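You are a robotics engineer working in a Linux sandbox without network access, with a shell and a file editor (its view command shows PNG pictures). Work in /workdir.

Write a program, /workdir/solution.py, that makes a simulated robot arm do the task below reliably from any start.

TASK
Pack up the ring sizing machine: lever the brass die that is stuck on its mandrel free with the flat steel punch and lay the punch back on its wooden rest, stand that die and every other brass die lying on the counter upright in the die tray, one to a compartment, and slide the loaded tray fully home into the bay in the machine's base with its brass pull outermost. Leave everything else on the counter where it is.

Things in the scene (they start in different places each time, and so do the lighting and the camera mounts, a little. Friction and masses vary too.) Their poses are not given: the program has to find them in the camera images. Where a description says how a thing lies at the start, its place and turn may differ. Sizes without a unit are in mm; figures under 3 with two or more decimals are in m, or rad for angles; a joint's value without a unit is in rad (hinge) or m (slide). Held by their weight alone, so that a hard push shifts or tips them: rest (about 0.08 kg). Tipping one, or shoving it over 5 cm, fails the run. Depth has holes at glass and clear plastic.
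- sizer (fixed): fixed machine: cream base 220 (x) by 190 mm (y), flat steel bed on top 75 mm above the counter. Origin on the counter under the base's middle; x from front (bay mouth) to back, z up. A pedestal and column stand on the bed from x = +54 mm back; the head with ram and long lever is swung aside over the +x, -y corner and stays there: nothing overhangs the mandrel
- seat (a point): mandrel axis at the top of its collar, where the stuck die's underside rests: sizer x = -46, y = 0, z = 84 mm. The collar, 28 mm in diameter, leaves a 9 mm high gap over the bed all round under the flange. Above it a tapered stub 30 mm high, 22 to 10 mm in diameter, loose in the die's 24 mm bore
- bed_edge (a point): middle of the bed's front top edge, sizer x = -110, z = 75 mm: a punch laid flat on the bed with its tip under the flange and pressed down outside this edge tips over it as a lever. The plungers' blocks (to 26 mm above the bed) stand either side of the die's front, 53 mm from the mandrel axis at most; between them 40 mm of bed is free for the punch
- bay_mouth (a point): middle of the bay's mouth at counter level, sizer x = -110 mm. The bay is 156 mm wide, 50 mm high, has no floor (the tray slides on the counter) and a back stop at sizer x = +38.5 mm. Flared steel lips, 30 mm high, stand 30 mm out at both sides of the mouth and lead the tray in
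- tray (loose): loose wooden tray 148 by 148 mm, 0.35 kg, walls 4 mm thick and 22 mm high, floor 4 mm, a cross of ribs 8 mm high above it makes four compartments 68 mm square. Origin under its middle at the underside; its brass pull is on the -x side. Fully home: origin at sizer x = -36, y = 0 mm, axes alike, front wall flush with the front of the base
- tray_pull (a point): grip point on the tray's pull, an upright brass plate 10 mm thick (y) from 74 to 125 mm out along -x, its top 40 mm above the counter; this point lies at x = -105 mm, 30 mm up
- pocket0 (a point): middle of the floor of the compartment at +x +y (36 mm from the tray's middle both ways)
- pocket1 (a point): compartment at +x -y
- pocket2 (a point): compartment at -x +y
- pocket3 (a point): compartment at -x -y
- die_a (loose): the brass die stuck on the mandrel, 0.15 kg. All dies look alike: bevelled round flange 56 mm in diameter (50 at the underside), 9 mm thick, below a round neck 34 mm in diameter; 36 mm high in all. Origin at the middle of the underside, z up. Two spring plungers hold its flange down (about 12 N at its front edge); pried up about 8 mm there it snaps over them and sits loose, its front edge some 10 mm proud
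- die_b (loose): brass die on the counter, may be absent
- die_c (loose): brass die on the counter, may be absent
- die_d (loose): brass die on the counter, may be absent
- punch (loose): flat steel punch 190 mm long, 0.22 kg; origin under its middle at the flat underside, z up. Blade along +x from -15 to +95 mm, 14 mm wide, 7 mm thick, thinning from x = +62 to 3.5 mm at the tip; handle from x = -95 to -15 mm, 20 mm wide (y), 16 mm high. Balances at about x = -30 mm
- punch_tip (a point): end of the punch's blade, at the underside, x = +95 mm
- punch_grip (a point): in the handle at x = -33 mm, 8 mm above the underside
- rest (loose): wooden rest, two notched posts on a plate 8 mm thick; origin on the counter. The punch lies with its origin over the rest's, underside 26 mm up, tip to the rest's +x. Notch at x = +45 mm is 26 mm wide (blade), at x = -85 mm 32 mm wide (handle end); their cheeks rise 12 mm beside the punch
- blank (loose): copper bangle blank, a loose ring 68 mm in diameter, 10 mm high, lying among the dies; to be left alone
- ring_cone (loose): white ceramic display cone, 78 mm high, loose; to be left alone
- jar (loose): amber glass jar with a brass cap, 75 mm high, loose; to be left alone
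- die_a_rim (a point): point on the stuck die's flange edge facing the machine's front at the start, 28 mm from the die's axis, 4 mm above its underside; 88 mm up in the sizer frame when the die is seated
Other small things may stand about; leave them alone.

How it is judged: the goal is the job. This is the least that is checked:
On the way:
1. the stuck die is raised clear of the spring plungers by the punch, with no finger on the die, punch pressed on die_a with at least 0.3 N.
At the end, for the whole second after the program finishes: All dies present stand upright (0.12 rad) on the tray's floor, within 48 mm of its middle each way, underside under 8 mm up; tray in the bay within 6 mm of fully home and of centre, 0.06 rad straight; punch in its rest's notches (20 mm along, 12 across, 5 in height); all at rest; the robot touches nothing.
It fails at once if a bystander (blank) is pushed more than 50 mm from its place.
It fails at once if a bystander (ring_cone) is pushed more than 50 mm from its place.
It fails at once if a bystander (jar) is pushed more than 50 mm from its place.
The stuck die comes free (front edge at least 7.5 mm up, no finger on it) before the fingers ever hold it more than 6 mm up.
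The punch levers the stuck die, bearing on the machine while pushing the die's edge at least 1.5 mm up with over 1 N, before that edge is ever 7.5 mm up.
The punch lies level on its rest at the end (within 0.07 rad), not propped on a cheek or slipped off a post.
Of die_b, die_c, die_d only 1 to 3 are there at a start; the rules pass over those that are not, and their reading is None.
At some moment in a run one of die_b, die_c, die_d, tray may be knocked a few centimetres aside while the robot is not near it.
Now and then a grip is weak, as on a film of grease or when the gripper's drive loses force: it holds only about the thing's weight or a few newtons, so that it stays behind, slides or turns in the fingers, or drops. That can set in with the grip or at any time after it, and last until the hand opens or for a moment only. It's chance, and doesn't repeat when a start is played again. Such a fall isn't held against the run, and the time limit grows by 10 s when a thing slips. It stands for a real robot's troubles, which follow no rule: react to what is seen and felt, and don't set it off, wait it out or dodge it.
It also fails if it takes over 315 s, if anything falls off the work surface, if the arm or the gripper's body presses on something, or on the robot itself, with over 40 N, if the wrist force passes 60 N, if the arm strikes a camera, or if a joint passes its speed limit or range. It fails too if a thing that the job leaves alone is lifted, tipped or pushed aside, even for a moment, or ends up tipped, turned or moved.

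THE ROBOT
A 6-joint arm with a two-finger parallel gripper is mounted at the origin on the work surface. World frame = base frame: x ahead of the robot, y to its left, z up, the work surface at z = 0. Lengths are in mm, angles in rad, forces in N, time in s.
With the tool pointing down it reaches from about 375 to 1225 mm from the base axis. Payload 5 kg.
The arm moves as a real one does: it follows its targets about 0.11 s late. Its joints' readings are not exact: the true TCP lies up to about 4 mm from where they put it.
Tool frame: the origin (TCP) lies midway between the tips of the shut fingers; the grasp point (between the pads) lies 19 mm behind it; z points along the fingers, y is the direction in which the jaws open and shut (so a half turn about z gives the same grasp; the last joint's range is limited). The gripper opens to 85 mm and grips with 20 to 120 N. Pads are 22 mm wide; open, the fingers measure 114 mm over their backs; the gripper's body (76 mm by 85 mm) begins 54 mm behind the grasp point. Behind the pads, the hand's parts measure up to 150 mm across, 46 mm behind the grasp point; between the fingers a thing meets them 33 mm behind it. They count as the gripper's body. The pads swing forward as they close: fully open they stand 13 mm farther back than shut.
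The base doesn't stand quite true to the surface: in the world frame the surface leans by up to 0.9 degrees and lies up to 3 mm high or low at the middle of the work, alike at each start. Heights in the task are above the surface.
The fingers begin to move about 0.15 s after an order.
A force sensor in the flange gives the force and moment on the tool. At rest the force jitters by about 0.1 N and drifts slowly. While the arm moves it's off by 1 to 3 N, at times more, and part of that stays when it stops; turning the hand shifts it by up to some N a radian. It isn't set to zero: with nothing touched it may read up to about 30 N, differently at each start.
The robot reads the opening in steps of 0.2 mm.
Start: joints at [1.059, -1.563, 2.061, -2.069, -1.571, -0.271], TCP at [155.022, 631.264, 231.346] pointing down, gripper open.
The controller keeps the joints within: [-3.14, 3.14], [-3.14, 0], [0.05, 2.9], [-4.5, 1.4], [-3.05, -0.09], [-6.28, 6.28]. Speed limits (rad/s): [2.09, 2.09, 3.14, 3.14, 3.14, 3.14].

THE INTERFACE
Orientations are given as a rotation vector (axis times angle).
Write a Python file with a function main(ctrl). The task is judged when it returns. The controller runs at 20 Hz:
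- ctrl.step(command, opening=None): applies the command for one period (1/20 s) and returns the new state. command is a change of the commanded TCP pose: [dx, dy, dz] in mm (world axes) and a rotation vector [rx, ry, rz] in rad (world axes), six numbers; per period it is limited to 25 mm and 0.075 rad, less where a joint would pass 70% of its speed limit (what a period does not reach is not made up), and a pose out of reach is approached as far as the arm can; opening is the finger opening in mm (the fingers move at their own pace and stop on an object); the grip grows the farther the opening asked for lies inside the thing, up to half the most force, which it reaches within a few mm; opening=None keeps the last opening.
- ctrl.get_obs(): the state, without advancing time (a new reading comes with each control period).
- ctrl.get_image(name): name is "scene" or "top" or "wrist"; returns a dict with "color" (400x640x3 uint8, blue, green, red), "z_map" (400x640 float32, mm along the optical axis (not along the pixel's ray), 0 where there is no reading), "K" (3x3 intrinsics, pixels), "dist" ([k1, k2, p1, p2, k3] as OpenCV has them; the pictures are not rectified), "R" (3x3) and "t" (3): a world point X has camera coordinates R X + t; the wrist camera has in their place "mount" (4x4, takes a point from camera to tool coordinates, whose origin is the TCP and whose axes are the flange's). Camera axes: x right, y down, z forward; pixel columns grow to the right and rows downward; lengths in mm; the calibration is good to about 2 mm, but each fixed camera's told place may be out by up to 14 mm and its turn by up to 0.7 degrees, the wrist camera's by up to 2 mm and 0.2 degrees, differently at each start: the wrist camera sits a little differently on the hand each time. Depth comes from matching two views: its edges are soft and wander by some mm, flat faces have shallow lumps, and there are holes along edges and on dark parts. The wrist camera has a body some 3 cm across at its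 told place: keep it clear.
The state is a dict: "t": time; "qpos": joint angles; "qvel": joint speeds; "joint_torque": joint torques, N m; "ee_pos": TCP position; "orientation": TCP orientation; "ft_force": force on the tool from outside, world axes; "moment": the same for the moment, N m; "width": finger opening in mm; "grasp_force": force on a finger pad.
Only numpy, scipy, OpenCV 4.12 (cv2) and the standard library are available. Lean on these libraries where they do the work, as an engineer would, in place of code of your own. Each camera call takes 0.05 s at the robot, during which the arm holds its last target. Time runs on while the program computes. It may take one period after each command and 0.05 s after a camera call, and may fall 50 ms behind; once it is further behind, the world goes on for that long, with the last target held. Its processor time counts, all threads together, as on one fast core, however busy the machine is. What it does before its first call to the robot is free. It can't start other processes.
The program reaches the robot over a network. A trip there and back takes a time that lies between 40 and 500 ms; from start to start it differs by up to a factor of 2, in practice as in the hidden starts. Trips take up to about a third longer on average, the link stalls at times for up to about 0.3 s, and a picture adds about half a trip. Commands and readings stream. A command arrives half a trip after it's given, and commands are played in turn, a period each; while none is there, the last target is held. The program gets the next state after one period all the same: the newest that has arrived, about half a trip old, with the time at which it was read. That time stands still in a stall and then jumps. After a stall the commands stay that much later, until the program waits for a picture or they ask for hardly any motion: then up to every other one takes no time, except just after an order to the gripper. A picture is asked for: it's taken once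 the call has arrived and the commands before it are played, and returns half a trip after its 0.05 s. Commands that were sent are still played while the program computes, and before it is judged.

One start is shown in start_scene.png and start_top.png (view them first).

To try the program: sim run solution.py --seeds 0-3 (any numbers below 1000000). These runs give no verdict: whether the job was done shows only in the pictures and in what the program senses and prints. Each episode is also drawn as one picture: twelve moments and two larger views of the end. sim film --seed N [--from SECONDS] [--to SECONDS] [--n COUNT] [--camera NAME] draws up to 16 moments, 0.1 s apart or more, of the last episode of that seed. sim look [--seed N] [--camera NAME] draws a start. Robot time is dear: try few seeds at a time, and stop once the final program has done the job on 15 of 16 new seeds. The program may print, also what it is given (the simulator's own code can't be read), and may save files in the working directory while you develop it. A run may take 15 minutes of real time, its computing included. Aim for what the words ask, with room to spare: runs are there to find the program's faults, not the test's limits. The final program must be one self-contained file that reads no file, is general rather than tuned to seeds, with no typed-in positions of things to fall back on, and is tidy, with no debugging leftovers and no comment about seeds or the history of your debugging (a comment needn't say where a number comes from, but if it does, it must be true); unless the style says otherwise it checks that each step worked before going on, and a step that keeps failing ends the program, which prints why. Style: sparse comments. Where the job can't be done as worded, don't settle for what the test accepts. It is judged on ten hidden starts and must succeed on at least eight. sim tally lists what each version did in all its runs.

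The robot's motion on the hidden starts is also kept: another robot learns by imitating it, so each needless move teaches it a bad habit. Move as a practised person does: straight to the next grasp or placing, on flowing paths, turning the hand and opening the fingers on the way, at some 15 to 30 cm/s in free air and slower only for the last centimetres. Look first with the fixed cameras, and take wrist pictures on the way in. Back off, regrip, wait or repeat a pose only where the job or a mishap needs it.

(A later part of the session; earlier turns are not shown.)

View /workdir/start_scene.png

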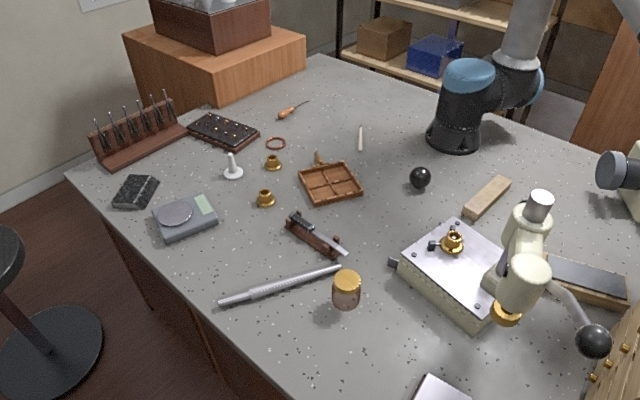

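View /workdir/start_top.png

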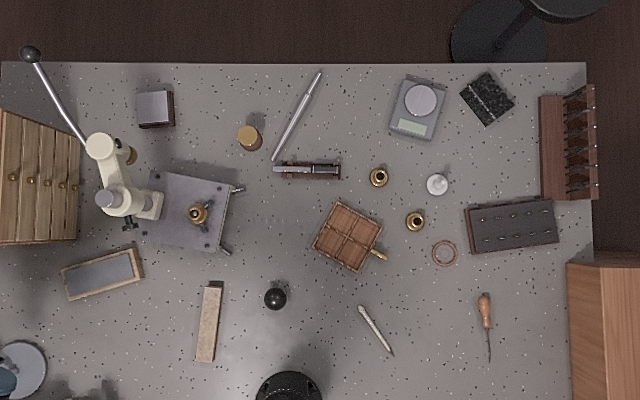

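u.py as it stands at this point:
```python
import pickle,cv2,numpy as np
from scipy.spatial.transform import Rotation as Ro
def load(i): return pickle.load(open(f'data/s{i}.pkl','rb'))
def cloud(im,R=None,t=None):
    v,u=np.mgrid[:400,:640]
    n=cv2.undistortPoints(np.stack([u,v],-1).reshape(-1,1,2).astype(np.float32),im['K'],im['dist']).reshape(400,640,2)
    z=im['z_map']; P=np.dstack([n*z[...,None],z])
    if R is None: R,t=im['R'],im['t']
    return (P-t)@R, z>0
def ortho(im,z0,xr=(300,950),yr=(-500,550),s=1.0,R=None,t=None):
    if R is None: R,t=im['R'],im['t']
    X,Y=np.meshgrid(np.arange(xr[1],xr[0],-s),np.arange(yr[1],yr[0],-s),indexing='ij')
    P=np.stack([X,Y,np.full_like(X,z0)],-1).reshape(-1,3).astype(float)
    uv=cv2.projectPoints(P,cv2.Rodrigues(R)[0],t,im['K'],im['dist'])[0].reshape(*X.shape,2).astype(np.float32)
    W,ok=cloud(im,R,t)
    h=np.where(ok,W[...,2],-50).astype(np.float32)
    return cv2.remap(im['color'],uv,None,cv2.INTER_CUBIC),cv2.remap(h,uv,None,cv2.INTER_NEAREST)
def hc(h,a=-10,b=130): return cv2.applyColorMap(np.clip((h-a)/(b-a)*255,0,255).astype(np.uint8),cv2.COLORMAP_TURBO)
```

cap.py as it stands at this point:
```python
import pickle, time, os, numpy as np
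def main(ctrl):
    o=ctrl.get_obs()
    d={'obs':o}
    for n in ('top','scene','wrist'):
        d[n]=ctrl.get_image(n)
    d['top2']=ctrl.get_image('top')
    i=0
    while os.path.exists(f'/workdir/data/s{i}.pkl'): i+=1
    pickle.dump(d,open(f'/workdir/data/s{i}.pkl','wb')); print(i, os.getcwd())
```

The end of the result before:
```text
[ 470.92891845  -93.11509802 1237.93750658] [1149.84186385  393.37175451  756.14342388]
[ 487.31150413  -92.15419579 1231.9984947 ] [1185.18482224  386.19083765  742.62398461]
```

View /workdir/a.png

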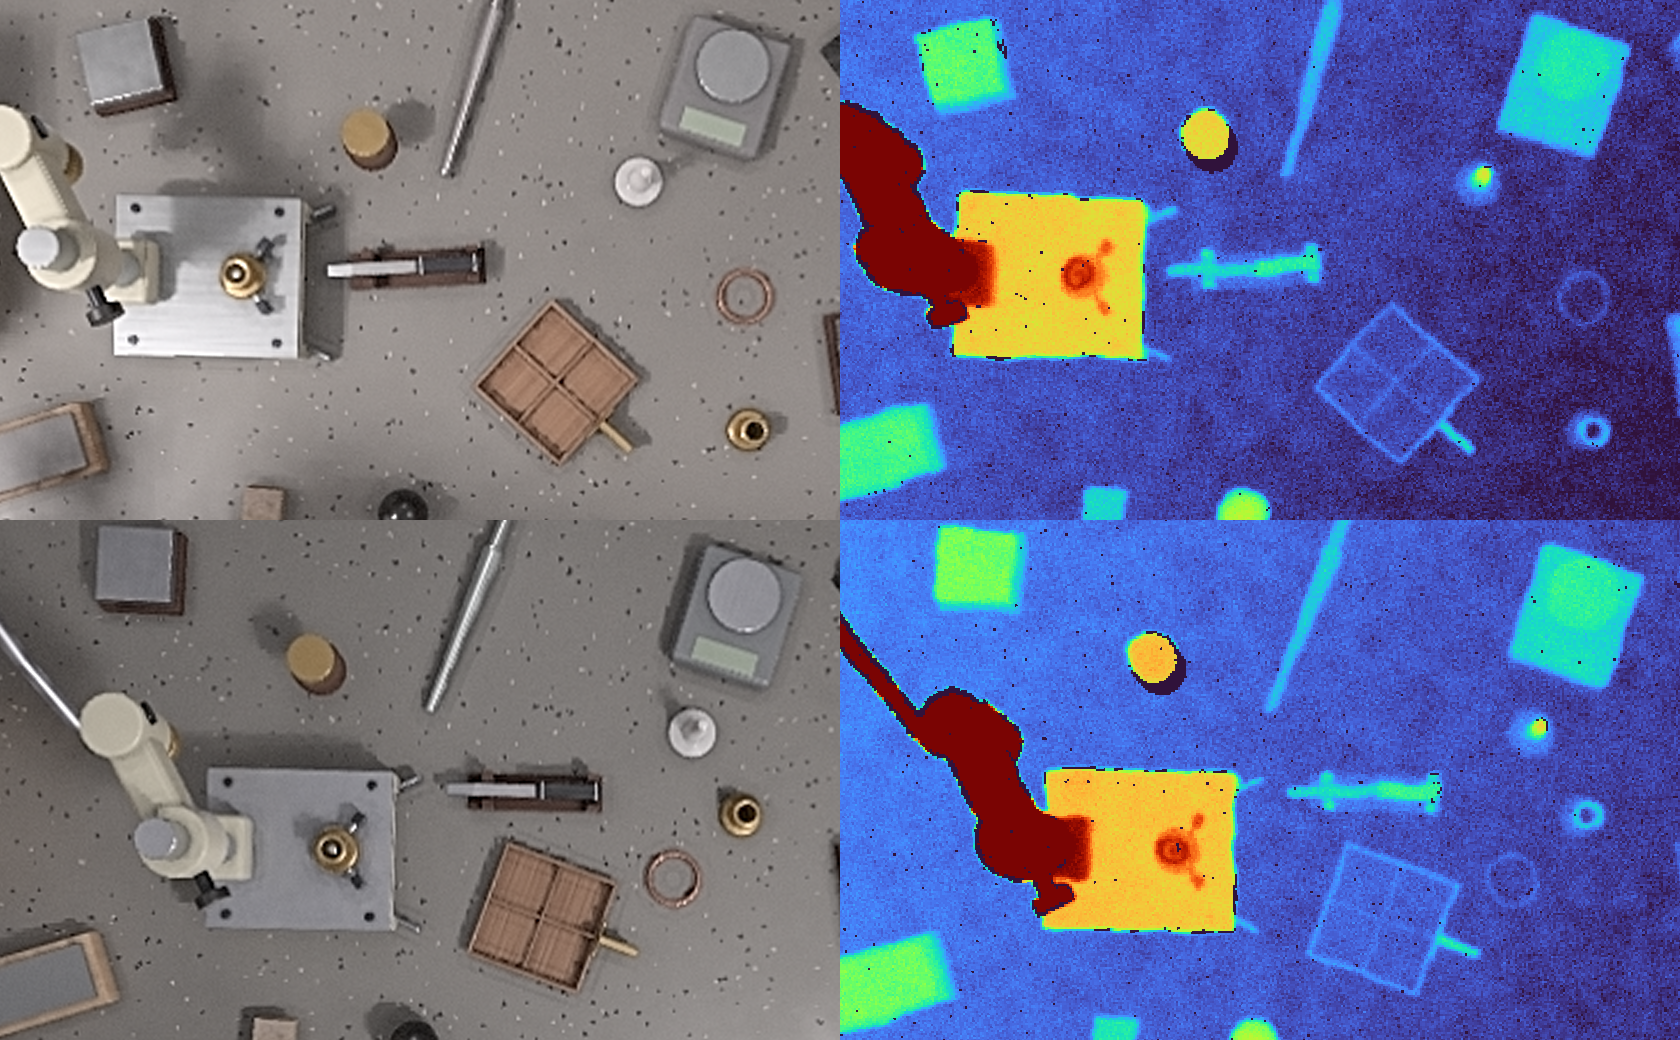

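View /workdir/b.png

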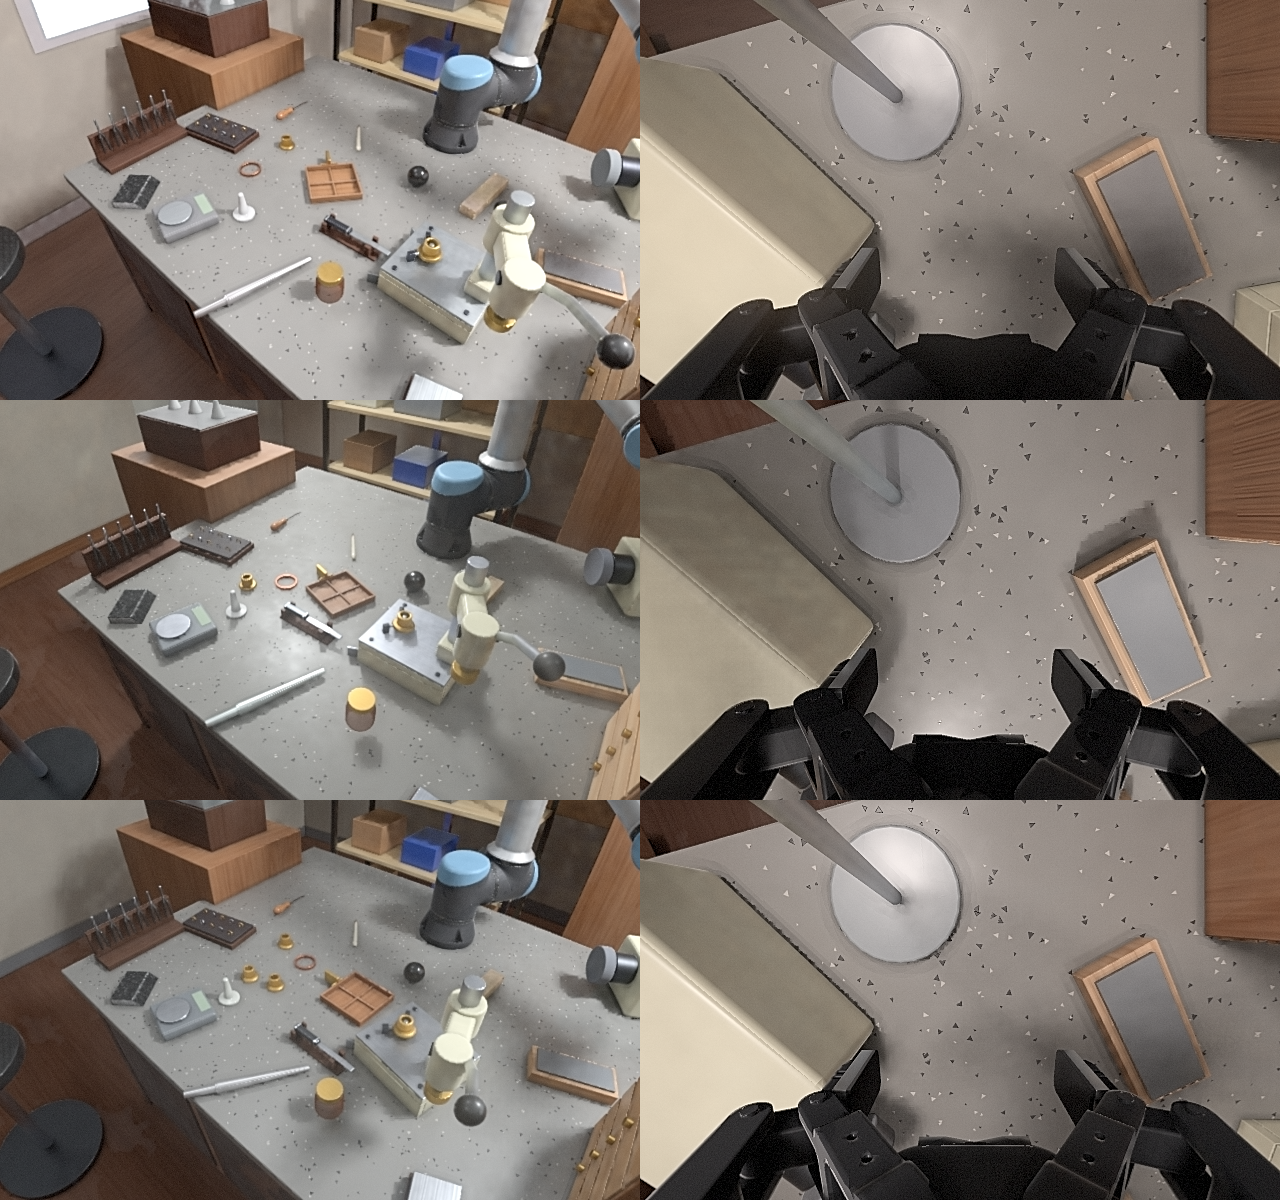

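```bash
cd /workdir; cat > t1.py <<'E'
from u import *
def plane(P):
    m=np.abs(P[:,2]-np.median(P[:,2]))<25
    for th in (12,6,4,3):
        c=np.linalg.lstsq(np.c_[P[m,:2],np.ones(m.sum())],P[m,2],rcond=None)[0]
        r=P[:,2]-P[:,:2]@c[:2]-c[2]; m=np.abs(r)<th
    return c,r[m].std()
o=[]
for i in range(12):
    d=load(i); W,ok=cloud(d['top'])
    m=ok&(W[...,0]>250)&(W[...,0]<900)&(abs(W[...,1])<500)
    c,s=plane(W[m]); print(i,np.degrees(c[:2]).round(2),(c@[600,0,1]).round(1),s.round(2), (d['top']['z_map']-d['top2']['z_map'])[m&(d['top2']['z_map']>0)].std())
    if i in(0,7):
        h=W[...,2]-W[...,:2]@c[:2]-c[2]; h[~ok]=-50
        f=lambda a:cv2.resize(a[130:290,150:450],None,fx=3,fy=3,interpolation=cv2.INTER_NEAREST)
        o.append(np.hstack([f(d['top']['color']),f(hc(h,-5,50))]))
cv2.imwrite('a.png',np.vstack(o))
E
python3 t1.py
```

View /workdir/a.png

```text
0 [0.17 0.92] 3.6 1.58 3.9780664
1 [0.18 1.41] -7.9 1.59 3.8962655
2 [0.63 0.91] 8.0 1.59 4.03311
3 [0.21 0.34] 5.2 1.59 3.9627829
4 [0.13 0.86] -12.5 1.6 3.976081
5 [0.32 0.83] -8.7 1.59 3.773787
6 [0.46 0.33] 3.4 1.59 3.8442607
7 [0.83 0.75] -2.4 1.58 3.839569
8 [0.31 0.76] 4.7 1.59 4.163728
9 [0.44 0.71] -0.3 1.59 3.8564928
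10 [0.19 1.36] -4.5 1.6 3.8875933
11 [-0.03  0.72] -2.4 1.6 3.840579
```

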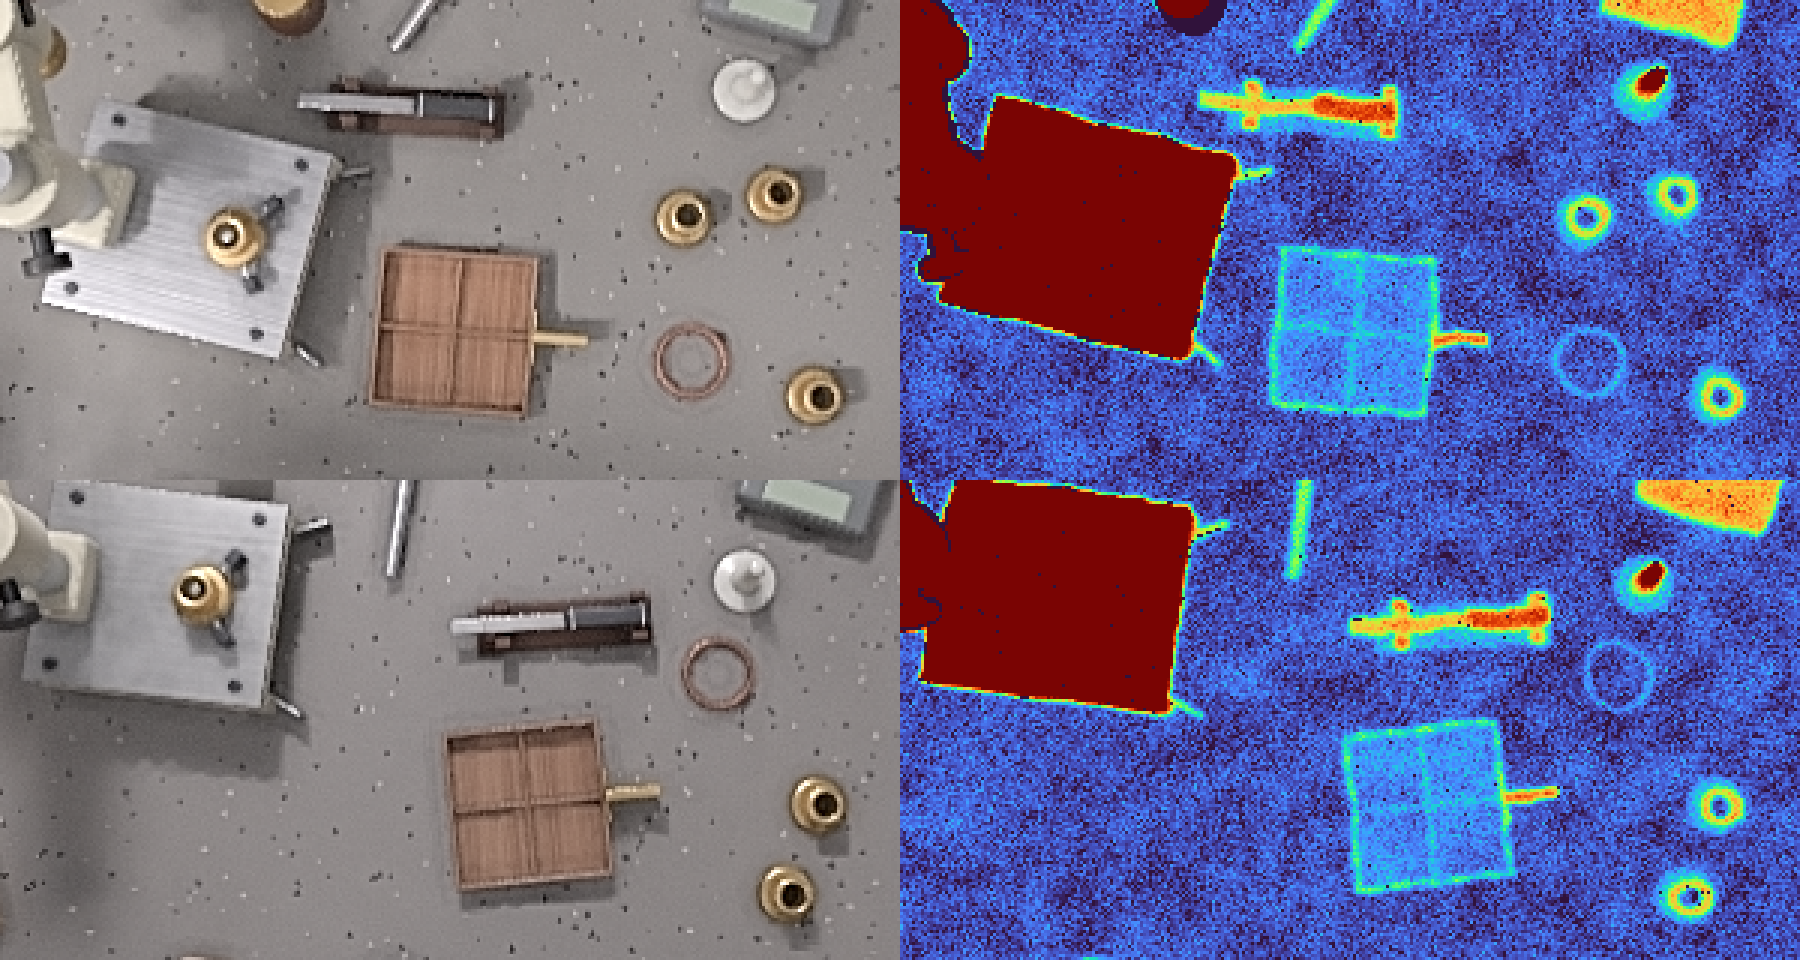

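```bash
cd /workdir; cat > per.py <<'E'
import cv2, numpy as np
from scipy import ndimage, optimize
from scipy.spatial.transform import Rotation as Rot

def rot2(a):
    c, s = np.cos(a), np.sin(a)
    return np.array([[c, -s], [s, c]])

class Shape:
    def __init__(self, span, parts):
        self.span = span
        x, y = np.mgrid[-span:span + 1, -span:span + 1].astype(float)
        self.h = np.zeros(x.shape, np.float32)
        for *o, h in parts:
            if len(o) == 4:
                d = np.maximum(np.maximum(o[0] - x, x - o[1]), np.maximum(o[2] - y, y - o[3]))
            else:
                d = np.hypot(x - o[0], y - o[1]) - o[2]
            w = np.clip(0.5 - d, 0, 1)
            self.h += w * (h - self.h)
        self.solid = self.h > 1
        self.gap = ndimage.distance_transform_edt(~self.solid).astype(np.float32)
    def soft(self, s): return cv2.GaussianBlur(self.h, (0, 0), s)
    def at(self, img, pose, xy):
        q = (xy - pose[:2]) @ rot2(pose[2]) + self.span
        return ndimage.map_coordinates(img, q.T, order=1, mode='nearest')

SIZER = Shape(160, [(-110,110,-95,95,75),(54,110,-38,38,120),(-46,0,28,93),(-46,0,17,118)])
TRAY = Shape(140, [(-74,74,-74,74,22),(-70,70,-70,70,4),(-70,70,-2,2,12),(-2,2,-70,70,12),(-125,-74,-5,5,40)])
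PR = Shape(112, [(-95,55,-24,24,8),(39,51,-22,22,38),(39,51,-13,13,26),(-91,-79,-24,24,38),(-91,-79,-16,16,26),(-15,62,-7,7,33),(62,95,-7,7,31),(-95,-15,-10,10,42)])
DIE = Shape(40, [(0,0,28,9),(0,0,17,36),(0,0,12,0)])

def cloud(im):
    v,u=np.mgrid[:400,:640]
    n=cv2.undistortPoints(np.stack([u,v],-1).reshape(-1,1,2).astype(np.float32),im['K'],im['dist']).reshape(400,640,2)
    z=im['z_map']; P=np.dstack([n*z[...,None],z])
    W=(P-im['t'])@im['R']; ok=z>0
    P=W[ok]; Q=P[(abs(P[:,2])<40)&(P[:,0]>250)&(abs(P[:,1])<550)][::5]
    m=np.abs(Q[:,2]-np.median(Q[:,2]))<25
    for th in (12,6,4,3):
        c=np.linalg.lstsq(np.c_[Q[m,:2],np.ones(m.sum())],Q[m,2],rcond=None)[0]
        m=np.abs(Q[:,2]-Q[:,:2]@c[:2]-c[2])<th
    P[:,2]-=P[:,:2]@c[:2]+c[2]
    return P, im['color'][ok]
LO=np.array([200,-650.]); CELL=4; SH=(225,325)
def hmap(P):
    ij=np.round((P[:,:2]-LO)/CELL).astype(int); m=((ij>=0)&(ij<SH)).all(1)&(P[:,2]>-20)
    k=ij[m,0]*SH[1]+ij[m,1]; n=np.bincount(k,minlength=SH[0]*SH[1]).reshape(SH); s=np.bincount(k,np.clip(P[m,2],0,120),SH[0]*SH[1]).reshape(SH)
    return (s/np.maximum(n,1)).astype(np.float32)
def search(H,sh,yaws,cap,margin=10):
    T=np.minimum(sh.soft(3),cap); H=np.minimum(H,cap); n=sh.span//CELL; best=[]
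    g=np.mgrid[-n:n+1,-n:n+1].reshape(2,-1).T*float(CELL)
    for a in yaws:
        p=np.array([0,0,a]); t=sh.at(T,p,g).reshape(2*n+1,-1); m=(sh.at(sh.gap,p,g)<margin).reshape(t.shape).astype(np.float32)
        r=cv2.matchTemplate(H,t,cv2.TM_SQDIFF,mask=m)/((t*m)**2).sum()
        i=np.unravel_index(r.argmin(),r.shape); best.append((r[i],np.r_[LO+(np.array(i)+n)*CELL,a]))
    return min(best,key=lambda b:b[0])+(r,)
def refine(P,sh,pose,cap,s=3,margin=10):
    P=P[np.hypot(*(P[:,:2]-pose[:2]).T)<sh.span]; P=P[sh.at(sh.gap,pose,P[:,:2])<margin]; P=P[P[:,2]<cap]; T=sh.soft(s)
    r=optimize.least_squares(lambda d:sh.at(T,pose+d*[1,1,.01],P[:,:2])-P[:,2],np.zeros(3),loss='soft_l1',f_scale=3,max_nfev=15)
    return pose+r.x*[1,1,.01]
def top(im):
    P,C=cloud(im); H=hmap(P); out={}
    for n,sh,cap in (('sizer',SIZER,120),('tray',TRAY,45),('rest',PR,60)):
        sc,p,_=search(H,sh,np.radians(np.arange(0,360,6)),cap); out[n]=refine(P,sh,p,cap); out[n+'_s']=sc
    return out,P,H
E
cat > t2.py <<'E'
from u import load; from per import *; import time,sys
for i in range(int(sys.argv[1]),int(sys.argv[2])):
    t=time.time(); o,P,H=top(load(i)['top']); S=o['sizer']
    rel=lambda p:np.r_[(p[:2]-S[:2])@rot2(S[2]),np.degrees(p[2]-S[2])].round()
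    w=lambda p:np.r_[p[:2],np.degrees(p[2])].round()
    print(i,w(S),w(o['rest']),w(o['tray']),'| rest',rel(o['rest']),'tray',rel(o['tray']),[round(float(o[k+'_s']),2) for k in('sizer','tray','rest')],round(time.time()-t,2))
E
for s in $(seq 12 39); do sim run cap.py --seeds $s-$s >/dev/null; done; python3 t2.py 0 40
```

```text
0 [573. 195.  73.] [693.  14.  84.] [480. -38.  85.] | rest [-139. -166.   11.] tray [-250.   22.   11.] [0.11, 0.25, 0.1] 0.98
1 [613. 237.  90.] [656. -46.  89.] [492. -18.  78.] | rest [-282.  -42.   -1.] tray [-254.  122.  -12.] [0.11, 0.21, 0.1] 0.95
2 [484. 165.  78.] [704.  78.  91.] [ 568. -138.   60.] | rest [ -39. -233.   13.] tray [-279. -145.  -18.] [0.11, 0.16, 0.13] 0.93
3 [496. 175.  84.] [664. -54.  96.] [ 463. -150.   78.] | rest [-211. -189.   11.] tray [-326.    1.   -6.] [0.1, 0.24, 0.08] 0.93
4 [628. 236.  84.] [688. -62.  84.] [488.  -2.  91.] | rest [-291.  -90.   -0.] tray [-251.  115.    7.] [0.12, 0.32, 0.13] 0.93
5 [600. 296.  78.] [704. -10.  96.] [577. -62.  95.] | rest [-279. -164.   18.] tray [-355.  -50.   17.] [0.12, 0.27, 0.15] 0.93
6 [568. 279.  84.] [684.  -6.  96.] [529.   3. 102.] | rest [-271. -146.   12.] tray [-278.   10.   18.] [0.11, 0.22, 0.12] 0.91
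7 [660. 256.  84.] [ 652. -102.   96.] [479. -87.  96.] | rest [-357.  -29.   12.] tray [-360.  144.   12.] [0.12, 0.23, 0.08] 0.93
8 [535. 162.  90.] [ 611. -105.   90.] [ 449. -126.   72.] | rest [-267.  -76.   -0.] tray [-288.   87.  -18.] [0.1, 0.28, 0.09] 0.92
9 [600. 272.  90.] [616.  44.  92.] [ 472. -145.   48.] | rest [-228.  -17.    2.] tray [-418.  127.  -42.] [0.11, 0.19, 0.12] 0.9
10 [552. 357.  78.] [684.  14.  96.] [488.  22. 101.] | rest [-307. -201.   18.] tray [-341.   -8.   23.] [0.12, 0.31, 0.13] 0.92
11 [604. 352.  77.] [680. -86.  96.] [ 500. -114.   73.] | rest [-408. -175.   19.] tray [-477.   -6.   -4.] [0.12, 0.3, 0.15] 0.9
12 [624. 333.  77.] [ 640. -127.   90.] [ 448. -126.   65.] | rest [-445. -117.   12.] tray [-486.   71.  -12.] [0.12, 0.24, 0.08] 0.88
13 [557. 228.  78.] [700. -38.  90.] [547. -10. 114.] | rest [-231. -195.   11.] tray [-234.  -40.   36.] [0.11, 0.29, 0.14] 0.92
14 [568. 377.  90.] [692. -14.  90.] [516. -37.  77.] | rest [-392. -122.   -0.] tray [-415.   54.  -13.] [0.11, 0.27, 0.09] 0.94
15 [556. 256.  79.] [717. -38.  90.] [524.  47. 102.] | rest [-256. -216.   11.] tray [-212.  -10.   23.] [0.11, 0.39, 0.11] 0.95
16 [552. 280.  79.] [628.   6.  96.] [ 488. -118.   91.] | rest [-254. -127.   17.] tray [-402.  -12.   12.] [0.11, 0.24, 0.06] 0.95
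17 [509. 286.  79.] [676.  10.  84.] [488. -15.  97.] | rest [-237. -219.    6.] tray [-299.  -39.   18.] [0.11, 0.24, 0.08] 0.97
18 [604. 327.  78.] [675. -43.  84.] [504.   6. 114.] | rest [-346. -149.    6.] tray [-334.   29.   36.] [0.12, 0.19, 0.1] 0.93
19 [565. 277.  78.] [660. -26.  90.] [464. -86.  66.] | rest [-276. -156.   12.] tray [-376.   22.  -12.] [0.11, 0.22, 0.09] 0.95
20 [477. 157.  84.] [ 608. -105.   96.] [480. -94.  90.] | rest [-248. -157.   11.] tray [-249.  -28.    6.] [0.1, 0.24, 0.12] 0.96
21 [600. 157.  78.] [ 676. -170.   90.] [532. -78.  96.] | rest [-304. -144.   13.] tray [-245.   17.   19.] [0.12, 0.3, 0.13] 0.95
22 [557. 273.  84.] [692. -74.  90.] [520.   2.  89.] | rest [-331. -169.    6.] tray [-272.   10.    5.] [0.12, 0.27, 0.14] 0.99
23 [557. 323.  78.] [692.  14.  90.] [561. -54.  90.] | rest [-274. -196.   12.] tray [-368.  -82.   12.] [0.13, 0.24, 0.11] 1.05
24 [472. 241.  85.] [624. -38.  90.] [ 469. -130.   78.] | rest [-264. -175.    5.] tray [-370.  -28.   -7.] [0.11, 0.24, 0.07] 1.02
25 [416. 257.  84.] [600.  82.  90.] [476. -90. 108.] | rest [-153. -203.    7.] tray [-338.  -98.   25.] [0.11, 0.27, 0.07] 0.99
26 [465. 246.  90.] [684. -45.  85.] [544. -18.  72.] | rest [-289. -222.   -4.] tray [-263.  -81.  -17.] [0.11, 0.2, 0.13] 1.04
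27 [509. 236.  84.] [704. -30.  90.] [ 496. -126.   84.] | rest [-244. -222.    6.] tray [-361.  -26.   -0.] [0.1, 0.22, 0.11] 1.01
28 [489. 144.  85.] [644.  10.  90.] [ 499. -126.  103.] | rest [-121. -166.    4.] tray [-268.  -33.   17.] [0.11, 0.3, 0.12] 0.94
29 [440. 188.  79.] [700. -13.  84.] [543. -98.  84.] | rest [-148. -294.    6.] tray [-261. -156.    5.] [0.11, 0.29, 0.11] 1.01
30 [592. 363.  85.] [688. -66.  92.] [484. -51.  90.] | rest [-418. -136.    7.] tray [-422.   68.    5.] [0.12, 0.19, 0.13] 1.01
31 [597. 180.  84.] [ 704. -118.   84.] [ 516. -142.   84.] | rest [-284. -139.    1.] tray [-329.   45.    0.] [0.12, 0.23, 0.13] 0.93
32 [504. 208.  78.] [584. -98.  85.] [448. -66.  84.] | rest [-282. -143.    7.] tray [-280.   -4.    6.] [0.12, 0.27, 0.11] 0.93
33 [557. 376.  79.] [ 676. -181.   92.] [485. -98.  72.] | rest [-525. -223.   13.] tray [-479.  -20.   -7.] [0.12, 0.23, 0.14] 1.02
34 [576. 265.  78.] [692. -58.  96.] [540. -70. 101.] | rest [-291. -180.   18.] tray [-335.  -34.   23.] [0.1, 0.23, 0.12] 1.02
35 [640. 259.  91.] [ 696. -114.   84.] [ 464. -118.   60.] | rest [-374.  -49.   -7.] tray [-373.  184.  -31.] [0.11, 0.2, 0.08] 1.02
36 [668. 251.  79.] [684. -46.  92.] [493.  11. 108.] | rest [-288.  -75.   13.] tray [-271.  124.   29.] [0.11, 0.25, 0.13] 0.93
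37 [544. 202.  89.] [ 604. -198.   89.] [471. -94.  78.] | rest [-399.  -66.    0.] tray [-297.   68.  -11.] [0.11, 0.22, 0.11] 0.96
38 [553. 276.  84.] [696.  26.  90.] [472. -58.  66.] | rest [-235. -167.    6.] tray [-340.   47.  -19.] [0.12, 0.21, 0.07] 0.97
39 [617. 312.  79.] [692.  26.  90.] [507.  79. 108.] | rest [-265. -130.   11.] tray [-250.   61.   29.] [0.11, 0.23, 0.1] 0.95
```

```bash
cd /workdir; sed -i 's/order=1, mode/order=1, output=float, mode/' per.py; python3 - <<'E'
from u import load; from per import *
for i in (0,3,25,7):
    o,P,H=top(load(i)['top']); S=o['sizer']; print(o)
    q=(P[:,:2]-S[:2])@rot2(S[2])
    for lo,hi in((100,130),(130,180),(180,240),(240,300),(300,350),(350,400),(400,600)):
        m=(P[:,2]>lo)&(P[:,2]<hi)&(q[:,0]>-10)&(q[:,0]<400)&(q[:,1]<110)&(q[:,1]>-400)
        if i==3 and m.any(): print(lo,hi,m.sum(),q[m].min(0).round(),q[m].max(0).round(),P[m,2].max())
E
cat > cap2.py <<'E'
import pickle,sys,numpy as np
exec(open('/workdir/per.py').read())
def ori(yaw,p=0): return Rot.from_euler('ZYX',[yaw,p,np.pi])
def main(ctrl):
    o=ctrl.get_obs(); cur=[o['ee_pos'].copy(),Rot.from_rotvec(o['orientation'])]; log=[];pics=[]
    def go(p,r,T):
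        p0,r0=cur; n=int(T*20); d=(r*r0.inv()).as_rotvec(); u=np.linspace(0,1,n+1); s=u*u*(3-2*u)
        for k in range(n):
            ds=s[k+1]-s[k]; log.append((p0+(p-p0)*s[k+1],ctrl.step(np.r_[(p-p0)*ds,d*ds])))
        cur[:]=np.array(p,float),r
    def pic():
        a=ctrl.get_obs(); im=ctrl.get_image('wrist'); b=ctrl.get_obs(); 
        c=[ctrl.step(np.zeros(6)) for _ in range(8)]
        print([ (round(x['t'],2),(x['ee_pos']-cur[0]).round(2).tolist()) for x in (a,b,c[0],c[1],c[2],c[-1])], c[-1]['ft_force'].round(1))
        pics.append((im,b,c[-1]))
    im=ctrl.get_image('top'); out,P,H=top(im); S,R,T=out['sizer'],out['rest'],out['tray']
    at=lambda p,x,y,z:np.r_[p[:2]+rot2(p[2])@[x,y],z]
    go(np.array([250,520,450.]),cur[1],1.3); go(at(S,-100,0,450),ori(S[2]),2)
    go(at(S,-110,0,220),ori(S[2]),1.3); pic()
    go(at(R,-33,0,150),ori(R[2]),1.5); pic()
    go(at(R,-33,0,100),ori(R[2]),.6); pic()
    go(at(T,-36,36,120),ori(T[2]),1.5); pic()
    go(at(T,-105,0,120),ori(T[2]),1); pic()
    go(at(T,-250,0,120),ori(T[2]),1); pic()
    pickle.dump((pics,log,out),open('/workdir/data/w.pkl','wb'))
E
sim run cap2.py --seeds 0-0; python3 - <<'E'
from u import *
pics,log,out=pickle.load(open('data/w.pkl','rb'))
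o=[]
for im,b,c in pics:
    Rw=Ro.from_rotvec(c['orientation']).as_matrix(); M=im['mount']; Rc=Rw@M[:3,:3]; pc=Rw@M[:3,3]+c['ee_pos']
    W,ok=cloud(im,Rc.T,-Rc.T@pc); h=np.where(ok,W[...,2],-50)
    o.append(np.hstack([im['color'],hc(h,-10,130 if not o else 50)]))
cv2.imwrite('a.png',np.vstack(o[:3]));cv2.imwrite('b.png',np.vstack(o[3:]))
E
```

View /workdir/a.png

View /workdir/b.png

```text
seed 0: stopped at 0.28 s: the program stopped with an error, or used up its computing time (0.28 s)
  peaks (forces smoothed over 0.04 s; joint_speed as a share of its limit): {'wrist_N': 0.02, 'joint_speed': 0.0}
  printed:
    Traceback (most recent call last):
      File "/workdir/cap2.py", line 16, in main
        im=ctrl.get_image('top'); out,P,H=top(im); S,R,T=out['sizer'],out['rest'],out['tray']
                                          ~~~^^^^
      File "<string>", line 65, in top
      File "<string>", line 55, in search
    cv2.error: OpenCV(4.12.0) /io/opencv/modules/imgproc/src/templmatch.cpp:1168: error: (-215:Assertion failed) (depth == CV_8U || depth == CV_32F) && type == _templ.type() && _img.dims() <= 2 in function 'matchTemplate'
1 run
Traceback (most recent call last):
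  File "<stdin>", line 3, in <module>
  File "/workdir/per.py", line 65, in top
    sc,p,_=search(H,sh,np.radians(np.arange(0,360,6)),cap); out[n]=refine(P,sh,p,cap); out[n+'_s']=sc
           ~~~~~~^^^^^^^^^^^^^^^^^^^^^^^^^^^^^^^^^^^^^^^^^
  File "/workdir/per.py", line 55, in search
    r=cv2.matchTemplate(H,t,cv2.TM_SQDIFF,mask=m)/((t*m)**2).sum()
      ~~~~~~~~~~~~~~~~~^^^^^^^^^^^^^^^^^^^^^^^^^^
cv2.error: OpenCV(4.12.0) /io/opencv/modules/imgproc/src/templmatch.cpp:1168: error: (-215:Assertion failed) (depth == CV_8U || depth == CV_32F) && type == _templ.type() && _img.dims() <= 2 in function 'matchTemplate'

Traceback (most recent call last):
  File "<stdin>", line 2, in <module>
FileNotFoundError: [Errno 2] No such file or directory: 'data/w.pkl'
```

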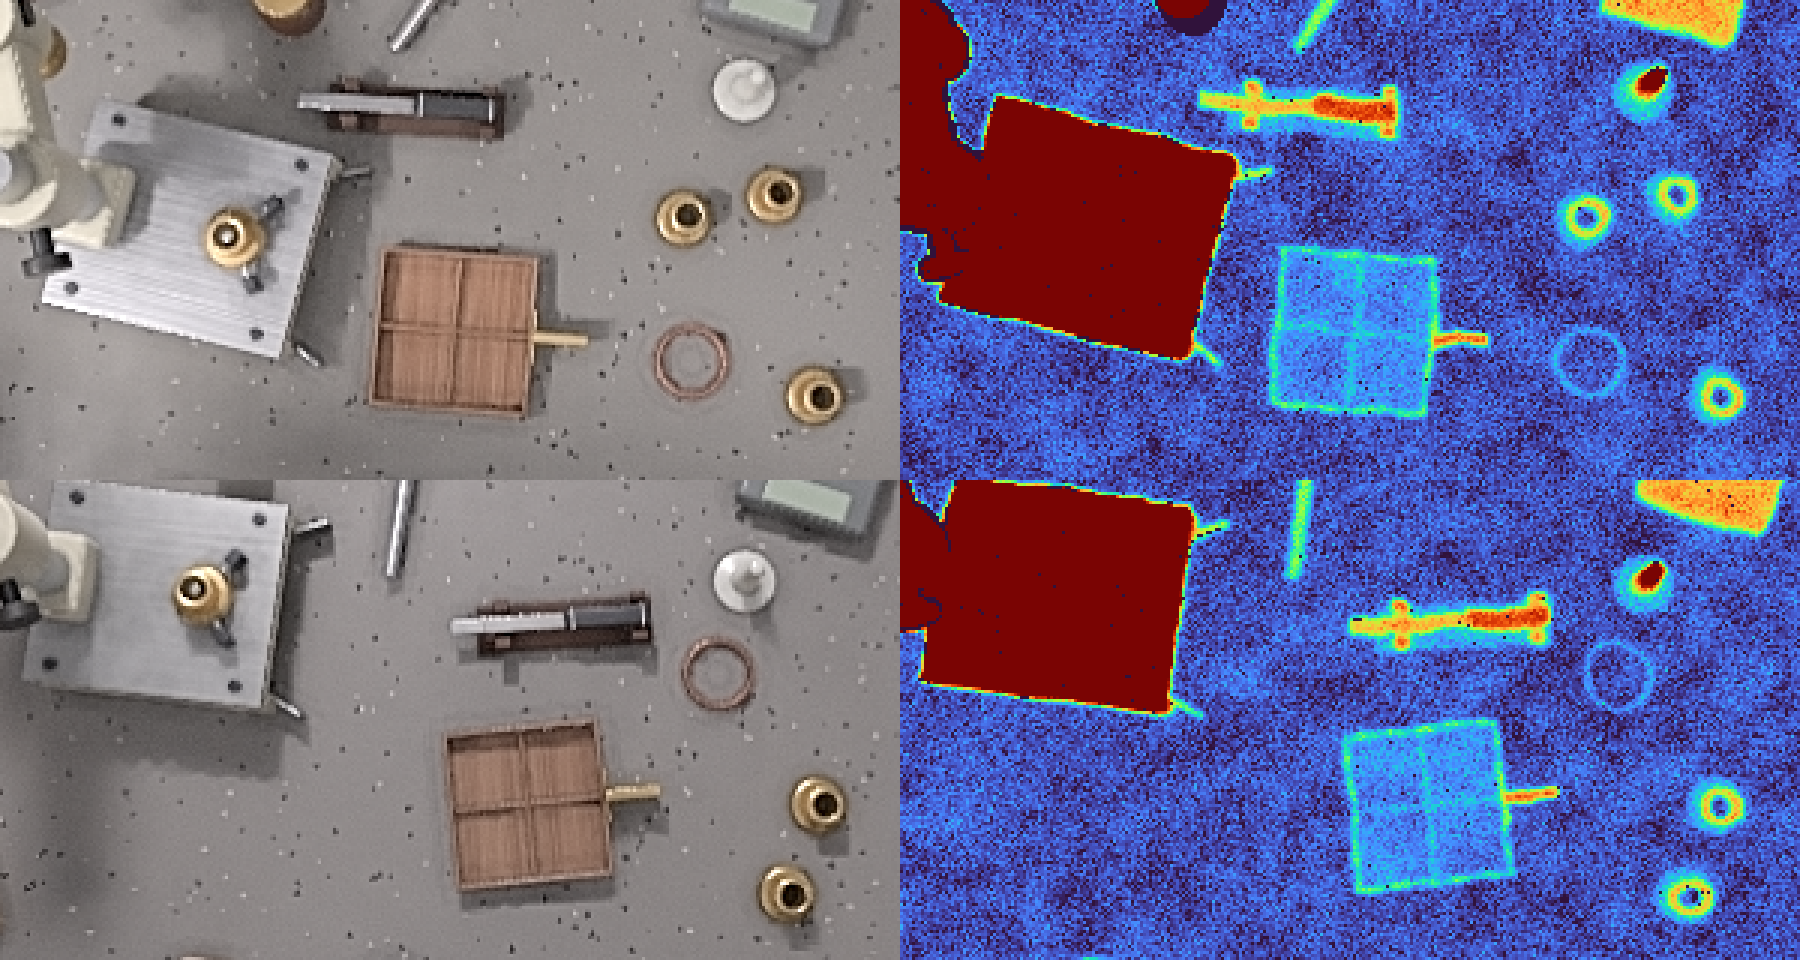

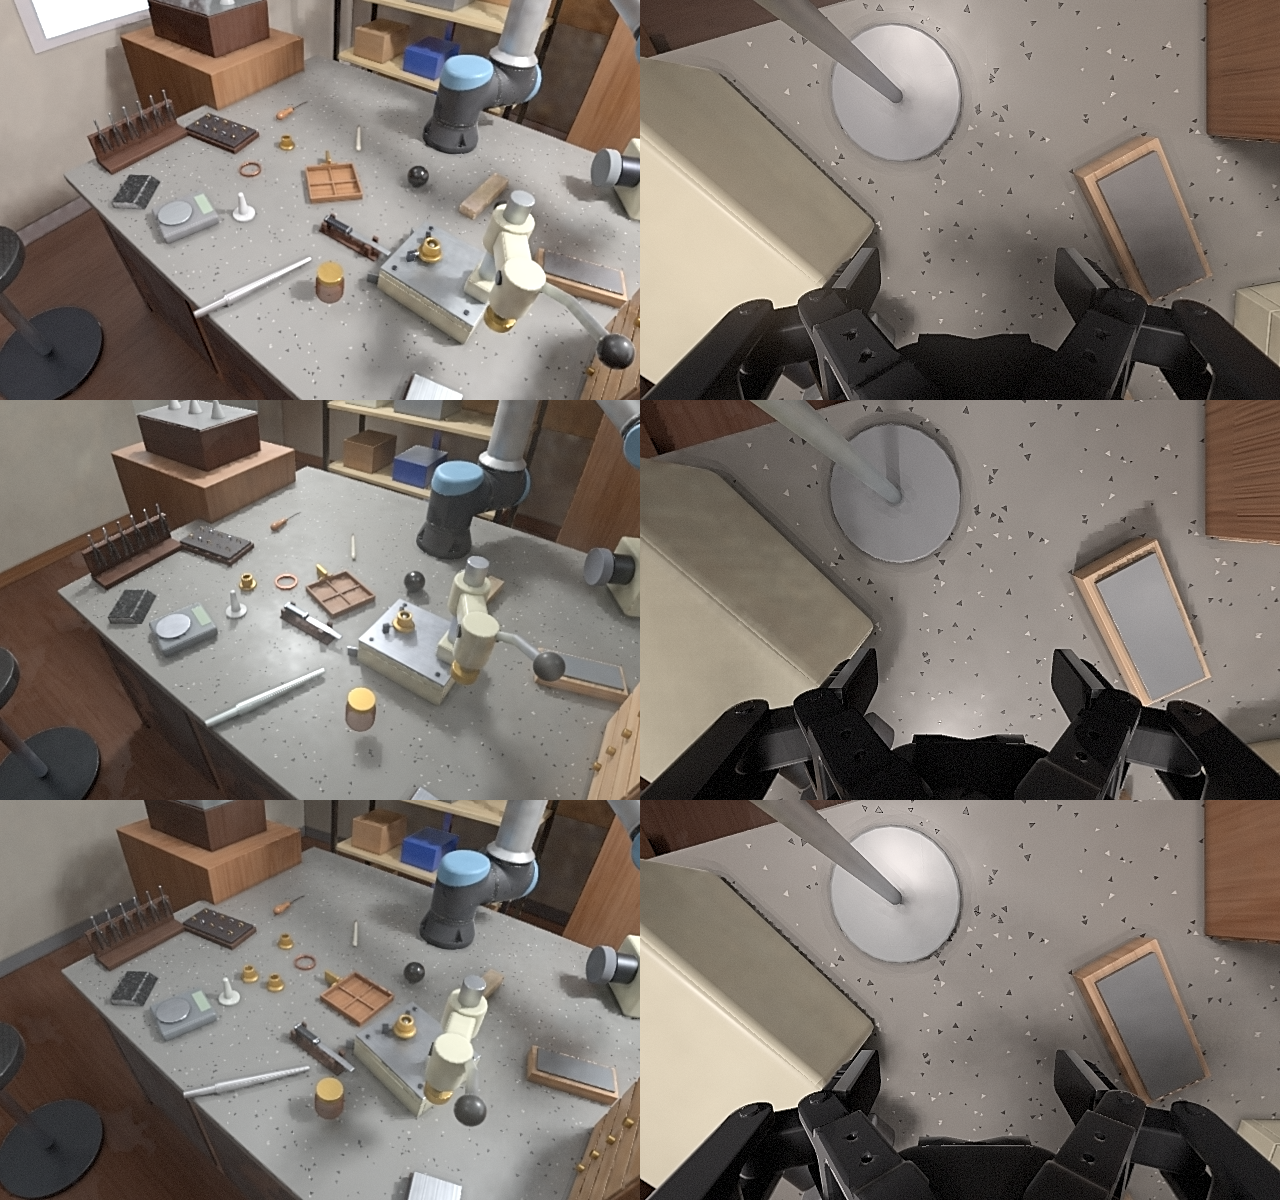

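```bash
cd /workdir; sed -i 's/cv2.matchTemplate(H,t,/cv2.matchTemplate(H,t.astype(np.float32),/' per.py; python3 - <<'E'
from u import load; from per import *
import u
for i in (0,3,25,7):
    o,P,H=top(load(i)['top']); S=o['sizer']; print(o)
    q=(P[:,:2]-S[:2])@rot2(S[2])
    for lo,hi in((100,130),(130,180),(180,240),(240,300),(300,350),(350,400),(400,600)):
        m=(P[:,2]>lo)&(P[:,2]<hi)&(q[:,0]>-10)&(q[:,0]<300)&(q[:,1]<110)&(q[:,1]>-400)
        if i==3 and m.any(): print(lo,hi,m.sum(),q[m].min(0).round(),q[m].max(0).round(),P[m,2].max())
E
```

```text
{'sizer': array([576.14653381, 197.94647467,   1.31505129]), 'sizer_s': np.float64(0.1146571589561059), 'tray': array([480.10548739, -37.02992573,   1.49010218]), 'tray_s': np.float64(0.24809573511382596), 'rest': array([693.47099124,  13.01318418,   1.48472403]), 'rest_s': np.float64(0.09684116640754921)}
{'sizer': array([496.52511744, 178.29478451,   1.49230237]), 'sizer_s': np.float64(0.10407650565944346), 'tray': array([ 461.01636011, -148.11623492,    1.3863685 ]), 'tray_s': np.float64(0.24210473642027108), 'rest': array([664.58757337, -52.50848134,   1.65299993]), 'rest_s': np.float64(0.08487856497291127)}
100 130 279 [  51. -186.] [291.  77.] 129.8195372244843
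130 180 111 [  51. -184.] [281.  66.] 179.59684882133985
180 240 274 [  37. -220.] [298.  67.] 239.95725689056457
240 300 2077 [  34. -247.] [290.  63.] 299.9289901891349
300 350 540 [  59. -275.] [281.  19.] 349.94726351068766
350 400 310 [ 212. -278.] [ 296. -181.] 399.9818755004297
400 600 100 [ 238. -261.] [ 264. -240.] 406.87205209483295
{'sizer': array([416.66738323, 260.61486112,   1.43179834]), 'sizer_s': np.float64(0.10904760101160656), 'tray': array([472.70048116, -89.91407579,   1.92556839]), 'tray_s': np.float64(0.2729421474950181), 'rest': array([600.77744659,  83.06963097,   1.58281881]), 'rest_s': np.float64(0.06888249728485982)}
{'sizer': array([660.16662066, 260.01337019,   1.47622953]), 'sizer_s': np.float64(0.11660797578870905), 'tray': array([477.05431945, -87.85613061,   1.70382991]), 'tray_s': np.float64(0.23336474567054044), 'rest': array([ 651.92036996, -102.68179083,    1.65247246]), 'rest_s': np.float64(0.0806771126073941)}
```

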